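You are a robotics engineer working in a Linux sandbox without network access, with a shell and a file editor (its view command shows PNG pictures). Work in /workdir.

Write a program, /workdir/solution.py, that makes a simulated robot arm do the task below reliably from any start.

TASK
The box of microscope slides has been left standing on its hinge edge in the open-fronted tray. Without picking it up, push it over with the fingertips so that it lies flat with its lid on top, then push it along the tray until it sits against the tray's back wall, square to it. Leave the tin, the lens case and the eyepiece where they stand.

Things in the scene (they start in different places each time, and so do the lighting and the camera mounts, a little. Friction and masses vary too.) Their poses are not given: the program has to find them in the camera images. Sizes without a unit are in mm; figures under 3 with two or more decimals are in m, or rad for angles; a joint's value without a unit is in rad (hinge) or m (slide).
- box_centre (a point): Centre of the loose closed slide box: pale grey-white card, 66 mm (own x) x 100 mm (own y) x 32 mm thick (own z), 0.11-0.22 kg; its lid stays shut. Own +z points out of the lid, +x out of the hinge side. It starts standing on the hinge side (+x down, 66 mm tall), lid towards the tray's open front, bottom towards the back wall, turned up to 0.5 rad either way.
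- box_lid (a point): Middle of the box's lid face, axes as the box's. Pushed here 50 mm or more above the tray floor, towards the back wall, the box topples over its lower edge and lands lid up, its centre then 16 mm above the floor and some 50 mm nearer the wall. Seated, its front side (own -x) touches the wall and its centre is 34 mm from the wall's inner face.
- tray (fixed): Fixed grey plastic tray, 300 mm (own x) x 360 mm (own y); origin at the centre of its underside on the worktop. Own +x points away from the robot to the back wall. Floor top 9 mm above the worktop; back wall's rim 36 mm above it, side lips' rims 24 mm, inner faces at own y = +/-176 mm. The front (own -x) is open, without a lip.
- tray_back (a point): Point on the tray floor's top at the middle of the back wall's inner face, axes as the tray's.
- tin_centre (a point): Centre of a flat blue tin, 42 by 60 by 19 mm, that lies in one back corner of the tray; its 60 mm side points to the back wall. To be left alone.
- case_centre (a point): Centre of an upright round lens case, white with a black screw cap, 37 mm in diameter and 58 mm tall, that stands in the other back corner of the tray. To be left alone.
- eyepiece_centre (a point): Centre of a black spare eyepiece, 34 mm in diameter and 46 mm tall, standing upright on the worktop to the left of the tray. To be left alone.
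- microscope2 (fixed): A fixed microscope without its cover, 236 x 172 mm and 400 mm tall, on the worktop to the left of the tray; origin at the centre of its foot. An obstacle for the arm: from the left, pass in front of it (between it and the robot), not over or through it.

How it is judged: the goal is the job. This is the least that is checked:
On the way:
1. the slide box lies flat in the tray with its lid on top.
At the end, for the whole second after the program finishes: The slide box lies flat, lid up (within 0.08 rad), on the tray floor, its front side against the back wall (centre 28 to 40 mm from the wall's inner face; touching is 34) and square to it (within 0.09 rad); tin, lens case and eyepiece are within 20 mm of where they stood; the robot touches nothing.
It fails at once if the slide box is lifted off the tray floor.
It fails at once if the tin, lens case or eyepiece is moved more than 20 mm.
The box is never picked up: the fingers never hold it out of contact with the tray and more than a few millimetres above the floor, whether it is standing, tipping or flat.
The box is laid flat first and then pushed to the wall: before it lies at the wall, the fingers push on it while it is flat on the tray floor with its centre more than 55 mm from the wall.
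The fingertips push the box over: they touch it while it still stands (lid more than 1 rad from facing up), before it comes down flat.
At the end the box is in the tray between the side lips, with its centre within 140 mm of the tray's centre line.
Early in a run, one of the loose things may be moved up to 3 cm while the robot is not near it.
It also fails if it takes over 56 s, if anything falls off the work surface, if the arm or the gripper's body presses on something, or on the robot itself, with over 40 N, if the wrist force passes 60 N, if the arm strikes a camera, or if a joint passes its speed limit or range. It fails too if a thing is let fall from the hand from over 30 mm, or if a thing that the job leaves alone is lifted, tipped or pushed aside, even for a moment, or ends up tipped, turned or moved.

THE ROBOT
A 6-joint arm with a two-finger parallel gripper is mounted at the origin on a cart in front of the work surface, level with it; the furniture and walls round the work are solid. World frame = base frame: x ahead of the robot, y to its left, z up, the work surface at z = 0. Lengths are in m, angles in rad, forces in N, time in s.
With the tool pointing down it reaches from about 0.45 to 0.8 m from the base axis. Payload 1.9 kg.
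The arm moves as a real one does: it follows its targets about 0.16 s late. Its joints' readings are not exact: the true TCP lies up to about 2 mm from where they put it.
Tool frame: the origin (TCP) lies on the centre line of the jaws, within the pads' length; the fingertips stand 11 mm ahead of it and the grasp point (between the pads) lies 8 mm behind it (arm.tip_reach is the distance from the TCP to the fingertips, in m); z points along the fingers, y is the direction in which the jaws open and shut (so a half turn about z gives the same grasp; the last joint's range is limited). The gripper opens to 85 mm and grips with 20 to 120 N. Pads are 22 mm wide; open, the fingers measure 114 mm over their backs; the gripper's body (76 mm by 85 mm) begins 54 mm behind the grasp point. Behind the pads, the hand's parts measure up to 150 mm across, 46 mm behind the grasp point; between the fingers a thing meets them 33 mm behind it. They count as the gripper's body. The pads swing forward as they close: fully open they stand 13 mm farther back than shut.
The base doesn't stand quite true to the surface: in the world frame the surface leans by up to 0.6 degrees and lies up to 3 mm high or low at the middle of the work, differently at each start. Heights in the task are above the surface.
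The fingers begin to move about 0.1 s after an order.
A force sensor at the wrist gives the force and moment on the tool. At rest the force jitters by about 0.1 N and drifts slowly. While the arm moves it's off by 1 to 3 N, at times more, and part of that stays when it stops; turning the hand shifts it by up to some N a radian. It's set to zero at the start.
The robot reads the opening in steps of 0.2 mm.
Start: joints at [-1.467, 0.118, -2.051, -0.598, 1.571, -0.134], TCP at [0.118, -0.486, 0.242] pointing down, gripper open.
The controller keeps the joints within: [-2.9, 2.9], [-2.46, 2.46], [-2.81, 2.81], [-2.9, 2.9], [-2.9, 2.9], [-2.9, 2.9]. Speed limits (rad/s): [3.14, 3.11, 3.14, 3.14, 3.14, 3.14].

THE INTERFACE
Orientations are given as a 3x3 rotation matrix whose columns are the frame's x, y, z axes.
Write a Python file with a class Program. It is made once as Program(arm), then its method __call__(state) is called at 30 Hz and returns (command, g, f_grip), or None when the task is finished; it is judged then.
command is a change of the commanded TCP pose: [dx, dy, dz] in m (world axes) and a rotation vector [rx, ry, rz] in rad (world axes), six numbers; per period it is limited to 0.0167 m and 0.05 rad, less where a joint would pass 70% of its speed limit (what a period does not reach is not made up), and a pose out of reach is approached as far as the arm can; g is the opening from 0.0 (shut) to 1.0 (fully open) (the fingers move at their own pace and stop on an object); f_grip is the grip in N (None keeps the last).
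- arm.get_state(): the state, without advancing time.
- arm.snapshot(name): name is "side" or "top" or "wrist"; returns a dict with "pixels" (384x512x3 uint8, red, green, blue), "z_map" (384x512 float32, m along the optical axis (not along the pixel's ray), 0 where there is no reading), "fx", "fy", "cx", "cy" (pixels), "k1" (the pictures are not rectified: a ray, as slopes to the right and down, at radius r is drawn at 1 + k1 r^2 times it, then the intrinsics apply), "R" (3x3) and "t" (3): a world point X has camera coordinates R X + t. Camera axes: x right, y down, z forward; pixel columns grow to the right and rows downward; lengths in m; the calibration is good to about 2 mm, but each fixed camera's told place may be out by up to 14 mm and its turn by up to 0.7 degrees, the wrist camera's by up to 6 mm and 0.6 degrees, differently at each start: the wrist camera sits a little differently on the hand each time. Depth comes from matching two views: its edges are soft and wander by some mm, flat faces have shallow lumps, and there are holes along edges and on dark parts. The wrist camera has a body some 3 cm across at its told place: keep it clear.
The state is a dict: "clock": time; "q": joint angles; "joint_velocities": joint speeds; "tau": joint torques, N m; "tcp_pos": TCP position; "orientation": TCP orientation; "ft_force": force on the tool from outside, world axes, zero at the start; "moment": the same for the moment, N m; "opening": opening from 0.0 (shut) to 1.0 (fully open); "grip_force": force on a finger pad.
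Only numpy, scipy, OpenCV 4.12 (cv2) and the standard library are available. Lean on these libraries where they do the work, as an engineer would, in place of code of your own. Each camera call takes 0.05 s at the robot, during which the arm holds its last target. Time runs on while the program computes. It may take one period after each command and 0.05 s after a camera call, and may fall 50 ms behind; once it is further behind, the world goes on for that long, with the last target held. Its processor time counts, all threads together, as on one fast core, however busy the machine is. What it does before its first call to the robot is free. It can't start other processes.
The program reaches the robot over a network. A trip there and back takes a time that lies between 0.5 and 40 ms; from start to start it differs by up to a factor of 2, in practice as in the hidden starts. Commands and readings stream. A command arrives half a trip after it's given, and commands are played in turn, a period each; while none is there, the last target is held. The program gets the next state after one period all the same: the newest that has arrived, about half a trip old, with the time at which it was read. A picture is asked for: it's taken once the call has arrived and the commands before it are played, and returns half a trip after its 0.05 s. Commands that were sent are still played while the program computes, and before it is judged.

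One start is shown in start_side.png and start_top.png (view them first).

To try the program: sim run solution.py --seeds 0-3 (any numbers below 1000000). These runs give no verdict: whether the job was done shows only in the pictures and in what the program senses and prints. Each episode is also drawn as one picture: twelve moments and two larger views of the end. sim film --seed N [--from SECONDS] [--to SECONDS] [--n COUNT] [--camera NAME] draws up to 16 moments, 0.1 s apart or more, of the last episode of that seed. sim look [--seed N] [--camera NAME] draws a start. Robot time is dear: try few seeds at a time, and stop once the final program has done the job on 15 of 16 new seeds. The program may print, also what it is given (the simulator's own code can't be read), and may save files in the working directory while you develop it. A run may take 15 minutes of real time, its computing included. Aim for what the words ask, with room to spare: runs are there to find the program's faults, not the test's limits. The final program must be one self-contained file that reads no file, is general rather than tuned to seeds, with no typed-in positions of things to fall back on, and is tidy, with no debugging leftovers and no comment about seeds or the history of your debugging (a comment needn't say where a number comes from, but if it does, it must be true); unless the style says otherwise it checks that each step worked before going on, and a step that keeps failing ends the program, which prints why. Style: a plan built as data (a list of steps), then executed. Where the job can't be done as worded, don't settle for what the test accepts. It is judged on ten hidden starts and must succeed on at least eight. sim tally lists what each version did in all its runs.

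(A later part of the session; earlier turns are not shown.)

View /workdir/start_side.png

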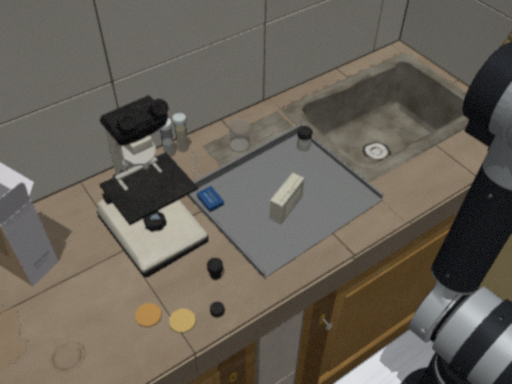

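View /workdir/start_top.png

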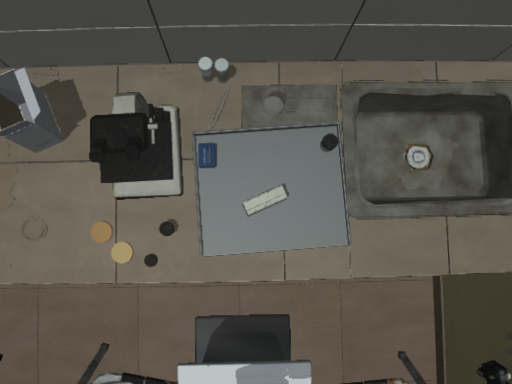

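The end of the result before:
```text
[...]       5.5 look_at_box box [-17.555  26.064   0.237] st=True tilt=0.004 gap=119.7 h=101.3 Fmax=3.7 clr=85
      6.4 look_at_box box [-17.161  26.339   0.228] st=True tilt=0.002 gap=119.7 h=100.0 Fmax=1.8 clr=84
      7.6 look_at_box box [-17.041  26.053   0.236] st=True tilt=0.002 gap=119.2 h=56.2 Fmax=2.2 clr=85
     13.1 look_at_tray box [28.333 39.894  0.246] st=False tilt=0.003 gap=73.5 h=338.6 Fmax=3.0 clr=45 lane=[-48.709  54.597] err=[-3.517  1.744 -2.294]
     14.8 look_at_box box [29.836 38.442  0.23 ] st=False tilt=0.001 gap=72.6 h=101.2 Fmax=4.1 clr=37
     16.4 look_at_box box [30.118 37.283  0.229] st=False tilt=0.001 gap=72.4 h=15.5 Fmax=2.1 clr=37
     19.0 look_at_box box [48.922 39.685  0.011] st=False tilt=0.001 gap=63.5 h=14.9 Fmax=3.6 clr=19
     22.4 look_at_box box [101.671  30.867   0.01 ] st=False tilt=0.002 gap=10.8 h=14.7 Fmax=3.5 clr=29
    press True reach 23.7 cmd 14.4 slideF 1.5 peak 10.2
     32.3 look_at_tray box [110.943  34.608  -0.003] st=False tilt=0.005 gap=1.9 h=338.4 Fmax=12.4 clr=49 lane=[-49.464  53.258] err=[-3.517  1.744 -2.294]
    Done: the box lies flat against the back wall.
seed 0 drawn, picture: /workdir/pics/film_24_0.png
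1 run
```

```bash
cd /workdir; cat > dev/touch.py <<'E'

def touch(self):
    pose=compose(self.tray,0.05,0.0)
    yield from self.go(pose,CLEAR_HEIGHT,FAST)
    v=View((yield from self.wrist_view()),self.tray); self.floor=v.floor
    yield from self.go(pose,0.014,MEDIUM); yield from self.hand.settle()
    h=self.hand; f0=h.state['ft_force'][2]
    for _ in range(150):
        if h.state['ft_force'][2]-f0>3: break
        yield h.aim(h.point-(0,0,0.0001),h.rotation)
    p=h.state['tcp_pos']+h.state['orientation']@h.tip
    print('err',self.camera_error*1e3,'floor',plane_z(self.floor,p[:2])*1e3,'leading edge height at touch',(p[2]-plane_z(self.floor,p[:2]))*1e3,'expected',22*np.sin(LEAN))
    yield from self.go(pose,CLEAR_HEIGHT,FAST)
PLAN[2:]=[Step('touch',touch,lambda j:None,1,None)]
E
cat solution.py dev/touch.py > dev/touched.py; sim run dev/touched.py --seeds 115; sed -i 's/0.05,0.0)/0.09,0.03)/' dev/touched.py; sim run dev/touched.py --seeds 119
```

```text
seed 115: ran (13.15 s, 0.07 s of it while the program computed)
  peaks (forces smoothed over 0.04 s; joint_speed as a share of its limit): {'wrist_N': 7.28, 'joint_speed': 0.32}
  printed:
    err [ 1.71621605 -0.47654906  6.2309293 ] floor 8.054941939254633 leading edge height at touch 4.71549198618788 expected 5.442887103599505
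    Done: the box lies flat against the back wall.
seed 115 drawn, picture: /workdir/pics/film_25_115.png
1 run
seed 119: ran (13.19 s, 0.08 s of it while the program computed)
  peaks (forces smoothed over 0.04 s; joint_speed as a share of its limit): {'wrist_N': 6.82, 'joint_speed': 0.3}
  printed:
    err [-5.91403727  1.09784307 -2.87763093] floor 8.922916317264269 leading edge height at touch 4.1700479146087845 expected 5.442887103599505
    Done: the box lies flat against the back wall.
seed 119 drawn, picture: /workdir/pics/film_26_119.png
1 run
```

```bash
cd /workdir; sed -n 1,50p solution.py; sed -n '/^class Job/,/^PLAN/p' solution.py; sim run solution.py --seeds 500-507
```

```text
"""Topple the slide box with the fingertips, then push it square against the tray's back wall.

The hand stays part open and leans back a little, so that the leading edges of its two fingertips
push side by side. Things are found in the depth pictures. PLAN, at the end, lists the steps.
A planar pose is an array (x, y, yaw); the box's yaw is the direction in which it is pushed.
"""
from collections import namedtuple
from contextlib import suppress

import cv2
import numpy as np
from scipy import ndimage, optimize
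from scipy.spatial.transform import Rotation

RATE = 30.0
DEADLINE = 52.0                   # s; leaves time to draw the hand back

# Box and tray. Heights are above the tray's floor, x and y in the tray's frame.
BOX_DEPTH, BOX_WIDTH, BOX_THICK = 0.066, 0.100, 0.032
FRONT_X, WALL_X, LIP_Y, RIM_THICK = -0.150, 0.146, 0.176, 0.004
WALL_HEIGHT, LIP_HEIGHT = 0.027, 0.015

# Hand.
OPENING = 0.75
PAD_HALF_WIDTH, PAD_LENGTH = 0.011, 0.0375
PAD_SETBACK = 0.006               # how far the pads stand back from shut at OPENING
FINGER_Y = 0.039                  # from the hand's centre line to a fingertip's outer edge
LEAN = 0.25

# Pushing. Heights are those of the fingertips' leading edges.
SURVEY_X, SURVEY_HEIGHT = -0.075, 0.34
CLEAR_HEIGHT, TOPPLE_HEIGHT, SLIDE_HEIGHT = 0.100, 0.056, 0.015
TOPPLE_ANGLE = 0.65               # the box overbalances at 0.45
STAND_OFF, BACK_OFF = 0.022, 0.007
TURN_RADIUS, MAX_SIDE_SLOPE = 0.085, 0.4
MAX_STROKE = 0.060                # letting go between strokes keeps the box from riding on the pads
SIDE_MARGIN, WALL_MARGIN = 0.030, 0.010
FAST, MEDIUM, PUSH, CREEP = 0.25, 0.10, 0.035, 0.003      # m/s
SEAT_FORCE, KNOCK_FORCE = 6.5, 15.0

Box = namedtuple("Box", "pose standing tilt")
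Step = namedtuple("Step", "name action check tries before_retry")


class Trouble(Exception):
    """A step did not work; the message says why."""


def require(condition, reason):
    if not condition:
class Job:
    """What is known of the scene, and the actions and checks that the plan is made of."""

    def __init__(self, arm):
        self.arm, self.hand = arm, Hand(arm)
        self.tray = self.floor = self.box = self.bystanders = self.camera_error = None

    # Looking.

    def wrist_view(self):
        """A view from the wrist camera, corrected for its mounting, with the hand left out."""
        yield from self.hand.settle()
        cloud = point_cloud(self.arm.snapshot("wrist"))
        axes = self.hand.state["orientation"]
        local = (cloud - self.hand.state["tcp_pos"]) @ axes
        if self.camera_error is None:
            error = camera_error(local, self.hand.tip[2])
            require(np.abs(error).max() < 0.010, "the wrist camera does not see the pads where they are")
            self.camera_error = error
        local -= self.camera_error
        cloud -= axes @ self.camera_error
        cloud[(local[..., 0] < self.hand.tip[0] + 0.002) & (local[..., 2] < self.hand.tip[2] + 0.01)] = np.nan
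        return cloud

    def look_at_tray(self):
        """Measure the tray and all that is in it, from high above."""
        cloud = yield from self.wrist_view()
        view = View(cloud, match_tray(cloud))
        view.refine_tray()
        self.tray, self.floor = view.tray, view.floor
        self.box = view.box(tolerance=0.025)
        self.bystanders = view.bystanders(self.box)

    def look_at_box(self):
        """Measure the box from close by; returns how far it is from where it was thought to be."""
        view = View((yield from self.wrist_view()), self.tray)
        before, self.box, self.floor = self.box, view.box(tolerance=0.008), view.floor
        return np.linalg.norm((self.box.pose - before.pose) * (1, 1, BOX_WIDTH / 2))

    # Moving about the box.

    def go(self, pose, height, speed):
        yield from self.hand.move(pose, plane_z(self.floor, pose[:2]) + height, speed)

    def hand_height(self):
        return self.hand.point[2] - plane_z(self.floor, self.hand.point[:2])

    def behind_box(self, gap):
        return compose(self.box.pose, -gap - (BOX_THICK if self.box.standing else BOX_DEPTH) / 2)

    def withdraw(self):
        """If the hand is down, draw it back from the box and raise it clear of everything."""
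        if self.floor is not None and self.hand_height() < CLEAR_HEIGHT - 0.01:
            yield from self.hand.move(compose(self.hand.pose, -0.012), self.hand.point[2], MEDIUM)
            yield from self.go(self.hand.pose, CLEAR_HEIGHT, FAST / 2)

    def get_behind_box(self, height):
        """Bring the fingertips down behind the box, and see that it has stayed where it was."""
        yield from self.withdraw()
        for _ in range(3):
            yield from self.go(self.behind_box(STAND_OFF), CLEAR_HEIGHT, FAST)
            if (yield from self.look_at_box()) < 0.010:
                break
        yield from self.go(self.behind_box(STAND_OFF), height, MEDIUM)
        require((yield from self.look_at_box()) < 0.008, "the box moved while the hand came down")

    def line_up(self):
        """Set the fingertips just behind the middle of the flat box's hinge side."""
        if self.hand_height() > BOX_THICK:
            yield from self.get_behind_box(SLIDE_HEIGHT)
        else:
            yield from self.go(compose(self.hand.pose, -BACK_OFF), SLIDE_HEIGHT, MEDIUM)
        require(not self.box.standing, "the box is not lying flat")
        yield from self.go(self.behind_box(BACK_OFF), SLIDE_HEIGHT, MEDIUM)

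    def push_along(self, box_path, length):
        """Push the flat box through the poses box_path(u), and see where it got to."""
        def path(u):
            pose = compose(box_path(u), -BOX_DEPTH / 2)
            return np.r_[pose[:2], plane_z(self.floor, pose[:2]) + SLIDE_HEIGHT], Hand.leaning(pose[2])

        self.require_room(map(box_path, np.linspace(0, 1, 12)))
        yield from self.go(self.behind_box(0.0), SLIDE_HEIGHT, PUSH)
        yield from self.hand.follow(path, 0.3 + length / PUSH)
        yield from self.look_at_box()

    def require_room(self, poses):
        require(all(np.all(distance_from_box(pose, self.bystanders) > 0.001) for pose in poses),
                "the box would hit something that is to be left alone")

    def free_lane(self):
        """Least and greatest y in the tray at which the box keeps well away from the other things."""
        y = into(self.tray, self.bystanders)[:, 1]
        right, left = y[y < 0].max(initial=-LIP_Y), y[y > 0].min(initial=LIP_Y)
        slack = max((left - right - BOX_WIDTH) / 2 - SIDE_MARGIN, 0.0)
        return (left + right) / 2 - slack, (left + right) / 2 + slack

    # Actions.

    def reach_over_tray(self):
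        cloud = point_cloud(self.arm.snapshot("top"))
        view = View(cloud, match_tray(cloud))
        self.tray, self.floor = view.tray, view.floor
        pose = compose(self.tray, SURVEY_X)
        yield from self.hand.swing(pose, plane_z(self.floor, pose[:2]) + SURVEY_HEIGHT)
        yield from self.hand.settle()

    def survey(self):
        yield from self.withdraw()
        yield from self.go(compose(self.tray, SURVEY_X), SURVEY_HEIGHT, FAST)
        yield from self.look_at_tray()

    def topple(self):
        """Push high on the lid, along the arc that the lid follows round the far lower edge."""
        if self.box.standing:
            yield from self.get_behind_box(TOPPLE_HEIGHT)
            self.require_room([compose(self.box.pose, (BOX_THICK + BOX_DEPTH) / 2)])
            edge = compose(self.box.pose, BOX_THICK / 2)
            floor = plane_z(self.floor, edge[:2])

            def path(u):
                ahead, up = turn(-u * TOPPLE_ANGLE) @ (-BOX_THICK, TOPPLE_HEIGHT)
                return np.r_[compose(edge, ahead)[:2], floor + up], Hand.leaning(edge[2])

            yield from self.go(self.behind_box(0.0), TOPPLE_HEIGHT, PUSH)
            yield from self.hand.follow(path, 1.5)
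            yield from self.hand.settle()
        yield from self.survey()

    def straighten(self):
        """Push the box round a bend that ends facing the wall, or just short of it."""
        yield from self.line_up()
        start = self.box.pose
        skew = start[2] - self.tray[2]

        def bend(angle):
            return compose(start, TURN_RADIUS * np.sin(angle),
                           -np.sign(skew) * TURN_RADIUS * (1 - np.cos(angle)), -np.sign(skew) * angle)

        angle = max((a for a in np.linspace(0, abs(skew), 30) if wall_gap(self.tray, bend(a)) > WALL_MARGIN),
                    default=0.0)
        if angle > 0.05:
            yield from self.push_along(lambda u: bend(u * angle), 1.5 * TURN_RADIUS * angle)

    def slide(self):
        """Push the box to just short of the wall, edging away from the things in the corners."""
        strokes = int(np.ceil((wall_gap(self.tray, self.box.pose) - 1.3 * WALL_MARGIN) / MAX_STROKE))
        for remaining in range(strokes, 0, -1):
            yield from self.line_up()
            start = relative(self.tray, self.box.pose)
            run = max(wall_gap(self.tray, self.box.pose) - WALL_MARGIN, 0.0) / remaining
            wanted = np.array([np.clip(start[1], *self.free_lane()) - start[1], -start[2]])
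            most = run * np.array([MAX_SIDE_SLOPE, 1 / TURN_RADIUS])
            change = np.r_[run, np.clip(wanted, -most, most)]
            yield from self.push_along(lambda u: compose(self.tray, *(start + u * change)), run)

    def seat(self):
        """With the hand square to the wall, creep on until the wall stops the box; then look."""
        yield from self.line_up()
        x, y, skew = relative(self.tray, self.behind_box(0.0))
        self.require_room([compose(self.tray, WALL_X - BOX_DEPTH / 2, relative(self.tray, self.box.pose)[1])])
        x -= FINGER_Y * abs(np.sin(skew))
        yield from self.go(compose(self.tray, x - 0.002, y), SLIDE_HEIGHT, PUSH)
        yield from self.hand.settle()
        stopped = yield from self.hand.press(WALL_X - BOX_DEPTH - x + 0.012)
        yield from self.survey()
        require(stopped, "the wall was not felt")

    # Checks.

    def check_over_tray(self):
        miss = np.linalg.norm(self.hand.pose[:2] - compose(self.tray, SURVEY_X)[:2])
        require(miss < 0.03, "the hand did not get over the tray")

    def check_lid_faces_front(self):
        require(self.box.standing, "the box is not standing on its edge")
        require(abs(self.box.pose[2] - self.tray[2]) < 0.9, "the box does not face the tray's front")

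    def check_flat(self):
        require(not self.box.standing, "the box is still standing")
        require(self.box.tilt < 0.06, f"the box lies tilted by {self.box.tilt:.2f} rad")

    def check_straight(self):
        self.check_flat()
        skew = abs(self.box.pose[2] - self.tray[2])
        no_room = wall_gap(self.tray, self.box.pose) < 2 * WALL_MARGIN
        require(skew < 0.2 or no_room, f"the box is still turned by {skew:.2f} rad")

    def check_near_wall(self):
        self.check_flat()
        gap = wall_gap(self.tray, self.box.pose)
        require(gap < 2 * WALL_MARGIN, f"the box is still {gap * 1000:.0f} mm from the wall")

    def check_seated(self):
        self.check_flat()
        x, _, skew = relative(self.tray, self.box.pose)
        gap = WALL_X - BOX_DEPTH / 2 - x
        require(abs(gap) < 0.004 and abs(skew) < 0.05,
                f"the box is {gap * 1000:.0f} mm from the wall and turned by {skew:.2f} rad")


PLAN = [
seed 500: ran (35.08 s, 0.2 s of it while the program computed)
  peaks (forces smoothed over 0.04 s; joint_speed as a share of its limit): {'wrist_N': 10.92, 'joint_speed': 0.44}
  printed:
    Done: the box lies flat against the back wall.
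seed 501: ran (33.04 s, 0.27 s of it while the program computed)
  peaks (forces smoothed over 0.04 s; joint_speed as a share of its limit): {'wrist_N': 12.15, 'joint_speed': 0.37}
  printed:
    Done: the box lies flat against the back wall.
seed 502: ran (33.82 s, 0.21 s of it while the program computed)
  peaks (forces smoothed over 0.04 s; joint_speed as a share of its limit): {'wrist_N': 10.42, 'joint_speed': 0.37}
  printed:
    Done: the box lies flat against the back wall.
seed 503: ran (32.42 s, 0.26 s of it while the program computed)
  peaks (forces smoothed over 0.04 s; joint_speed as a share of its limit): {'wrist_N': 11.8, 'joint_speed': 0.44}
  printed:
    Done: the box lies flat against the back wall.
seed 504: ran (32.41 s, 0.18 s of it while the program computed)
  peaks (forces smoothed over 0.04 s; joint_speed as a share of its limit): {'wrist_N': 11.07, 'joint_speed': 0.4}
  printed:
    Done: the box lies flat against the back wall.
seed 505: ran (33.35 s, 0.21 s of it while the program computed)
  peaks (forces smoothed over 0.04 s; joint_speed as a share of its limit): {'wrist_N': 10.9, 'joint_speed': 0.42}
  printed:
    Done: the box lies flat against the back wall.
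seed 506: ran (34.76 s, 0.26 s of it while the program computed)
  peaks (forces smoothed over 0.04 s; joint_speed as a share of its limit): {'wrist_N': 10.97, 'joint_speed': 0.49}
  printed:
    Done: the box lies flat against the back wall.
seed 507: ran (36.33 s, 0.25 s of it while the program computed)
  peaks (forces smoothed over 0.04 s; joint_speed as a share of its limit): {'wrist_N': 12.02, 'joint_speed': 0.57}
  printed:
    Done: the box lies flat against the back wall.
seed 500 drawn, picture: /workdir/pics/film_34_500.png
seed 501 drawn, picture: /workdir/pics/film_34_501.png
seed 502 drawn, picture: /workdir/pics/film_34_502.png
seed 503 drawn, picture: /workdir/pics/film_34_503.png
seed 504 drawn, picture: /workdir/pics/film_34_504.png
seed 505 drawn, picture: /workdir/pics/film_34_505.png
seed 506 drawn, picture: /workdir/pics/film_34_506.png
seed 507 drawn, picture: /workdir/pics/film_34_507.png
8 run
```

```bash
cd /workdir; sim run solution.py --seeds 508-515 | grep -v drawn; python3 -c "
import cv2,glob,numpy as np
t=[]
for s in range(500,516):
    im=cv2.imread(sorted(glob.glob(f'pics/film_*_{s}.png'))[-1])
    a=im[675:1000,0:500].copy(); cv2.putText(a,str(s),(220,250),0,1,(0,255,255),2)
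    b=cv2.resize(im[60:190,80:240],(200,162)); c=cv2.resize(im[510:640,980:1140],(200,163))
    t.append(np.hstack([a,np.vstack([b,c])]))
for k in (0,1): cv2.imwrite(f'dev/end{k}.png',np.vstack([np.hstack(t[i:i+2]) for i in range(8*k,8*k+8,2)]))
"; sim tally
```

View /workdir/dev/end0.png

View /workdir/dev/end1.png

```text
seed 508: ran (36.16 s, 0.26 s of it while the program computed)
  peaks (forces smoothed over 0.04 s; joint_speed as a share of its limit): {'wrist_N': 13.03, 'joint_speed': 0.48}
  printed:
    Done: the box lies flat against the back wall.
seed 509: ran (32.32 s, 0.2 s of it while the program computed)
  peaks (forces smoothed over 0.04 s; joint_speed as a share of its limit): {'wrist_N': 10.2, 'joint_speed': 0.44}
  printed:
    Done: the box lies flat against the back wall.
seed 510: ran (36.53 s, 0.23 s of it while the program computed)
  peaks (forces smoothed over 0.04 s; joint_speed as a share of its limit): {'wrist_N': 13.28, 'joint_speed': 0.4}
  printed:
    Done: the box lies flat against the back wall.
seed 511: ran (33.31 s, 0.28 s of it while the program computed)
  peaks (forces smoothed over 0.04 s; joint_speed as a share of its limit): {'wrist_N': 12.38, 'joint_speed': 0.44}
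  printed:
    Done: the box lies flat against the back wall.
seed 512: ran (34.88 s, 0.21 s of it while the program computed)
  peaks (forces smoothed over 0.04 s; joint_speed as a share of its limit): {'wrist_N': 12.76, 'joint_speed': 0.55}
  printed:
    Done: the box lies flat against the back wall.
seed 513: ran (36.63 s, 0.21 s of it while the program computed)
  peaks (forces smoothed over 0.04 s; joint_speed as a share of its limit): {'wrist_N': 12.31, 'joint_speed': 0.52}
  printed:
    Done: the box lies flat against the back wall.
seed 514: ran (33.18 s, 0.22 s of it while the program computed)
  peaks (forces smoothed over 0.04 s; joint_speed as a share of its limit): {'wrist_N': 12.25, 'joint_speed': 0.42}
  printed:
    Done: the box lies flat against the back wall.
seed 515: ran (34.38 s, 0.25 s of it while the program computed)
  peaks (forces smoothed over 0.04 s; joint_speed as a share of its limit): {'wrist_N': 11.96, 'joint_speed': 0.45}
  printed:
    Done: the box lies flat against the back wall.
8 run
version 1, dev/cap.py: 8 runs, on seeds 0-7; peak wrist force 0 N, highest fall 0 mm, largest shift of a thing to be left alone 0 mm
version 2, dev/cap2.py: 3 runs, on seeds 0-2; peak wrist force 0 N, highest fall 0 mm, largest shift of a thing to be left alone 0 mm
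version 3, dev/logged.py: 3 runs, on seeds 0-2; peak wrist force 15 N, highest fall 9 mm, largest shift of a thing to be left alone 0 mm
version 4, dev/logged.py: 1 runs, on seeds 0; peak wrist force 13 N, highest fall 8 mm, largest shift of a thing to be left alone 0 mm
version 5, dev/logged.py: 5 runs, on seeds 100,106,115,119,122; peak wrist force 13 N, highest fall 8 mm, largest shift of a thing to be left alone 0 mm
version 6, dev/logged.py: 3 runs, on seeds 2,115,119; peak wrist force 12 N, highest fall 8 mm, largest shift of a thing to be left alone 0 mm
version 7, dev/injected.py: 1 runs, on seeds 0; peak wrist force 11 N, highest fall 6 mm, largest shift of a thing to be left alone 0 mm
version 8, dev/touched.py: 1 runs, on seeds 115; peak wrist force 7 N, highest fall 0 mm, largest shift of a thing to be left alone 0 mm
version 9, dev/touched.py: 1 runs, on seeds 119; peak wrist force 7 N, highest fall 0 mm, largest shift of a thing to be left alone 0 mm
version 10, solution.py as it stands: 16 runs, on seeds 500-515; peak wrist force 13 N, highest fall 9 mm, largest shift of a thing to be left alone 0 mm
```

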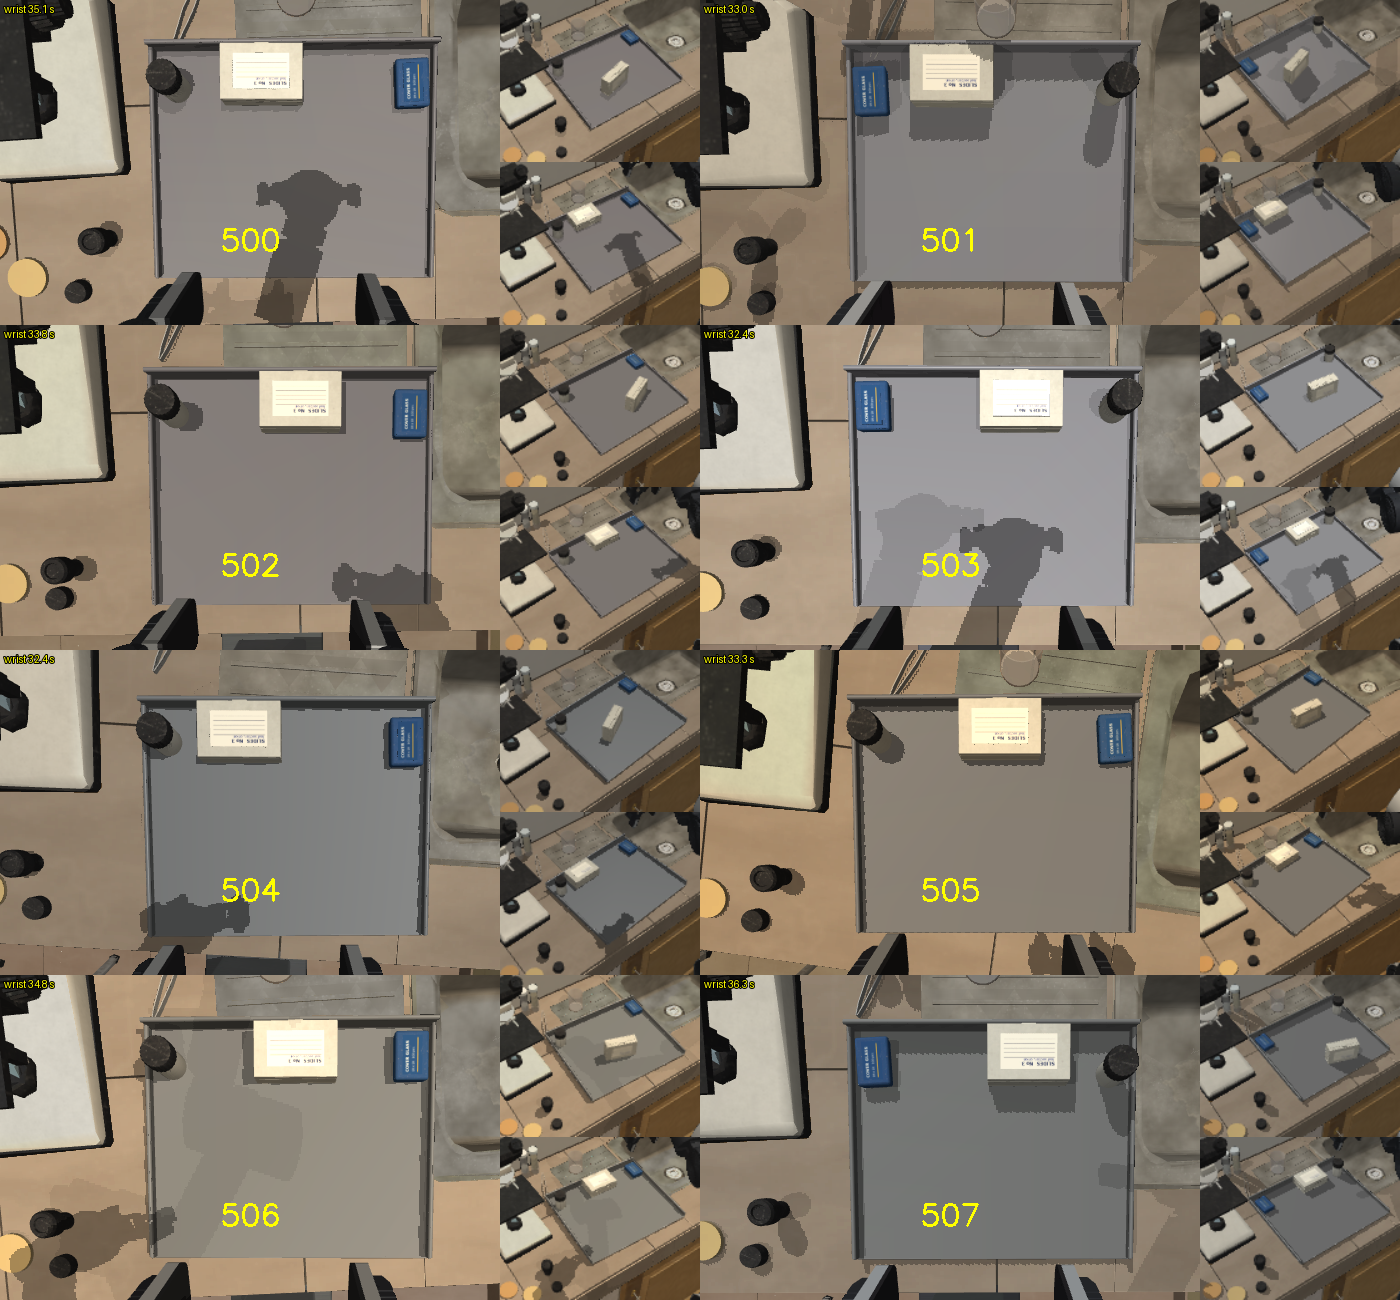

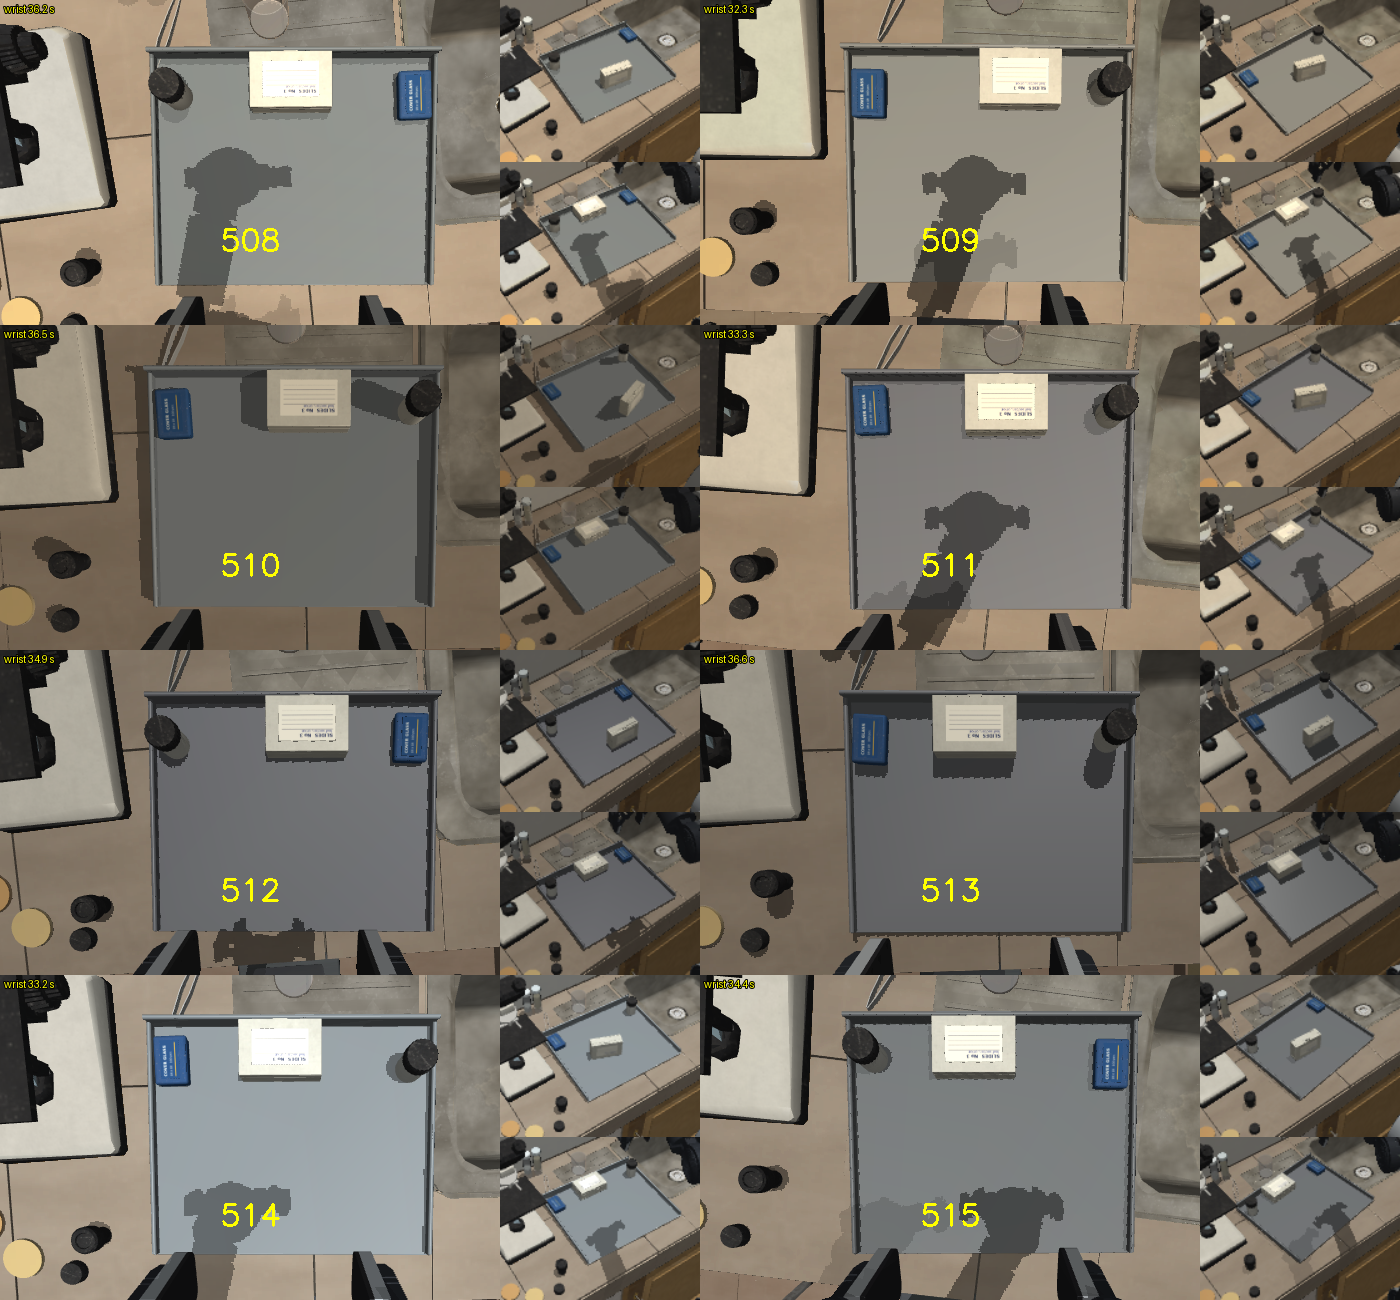

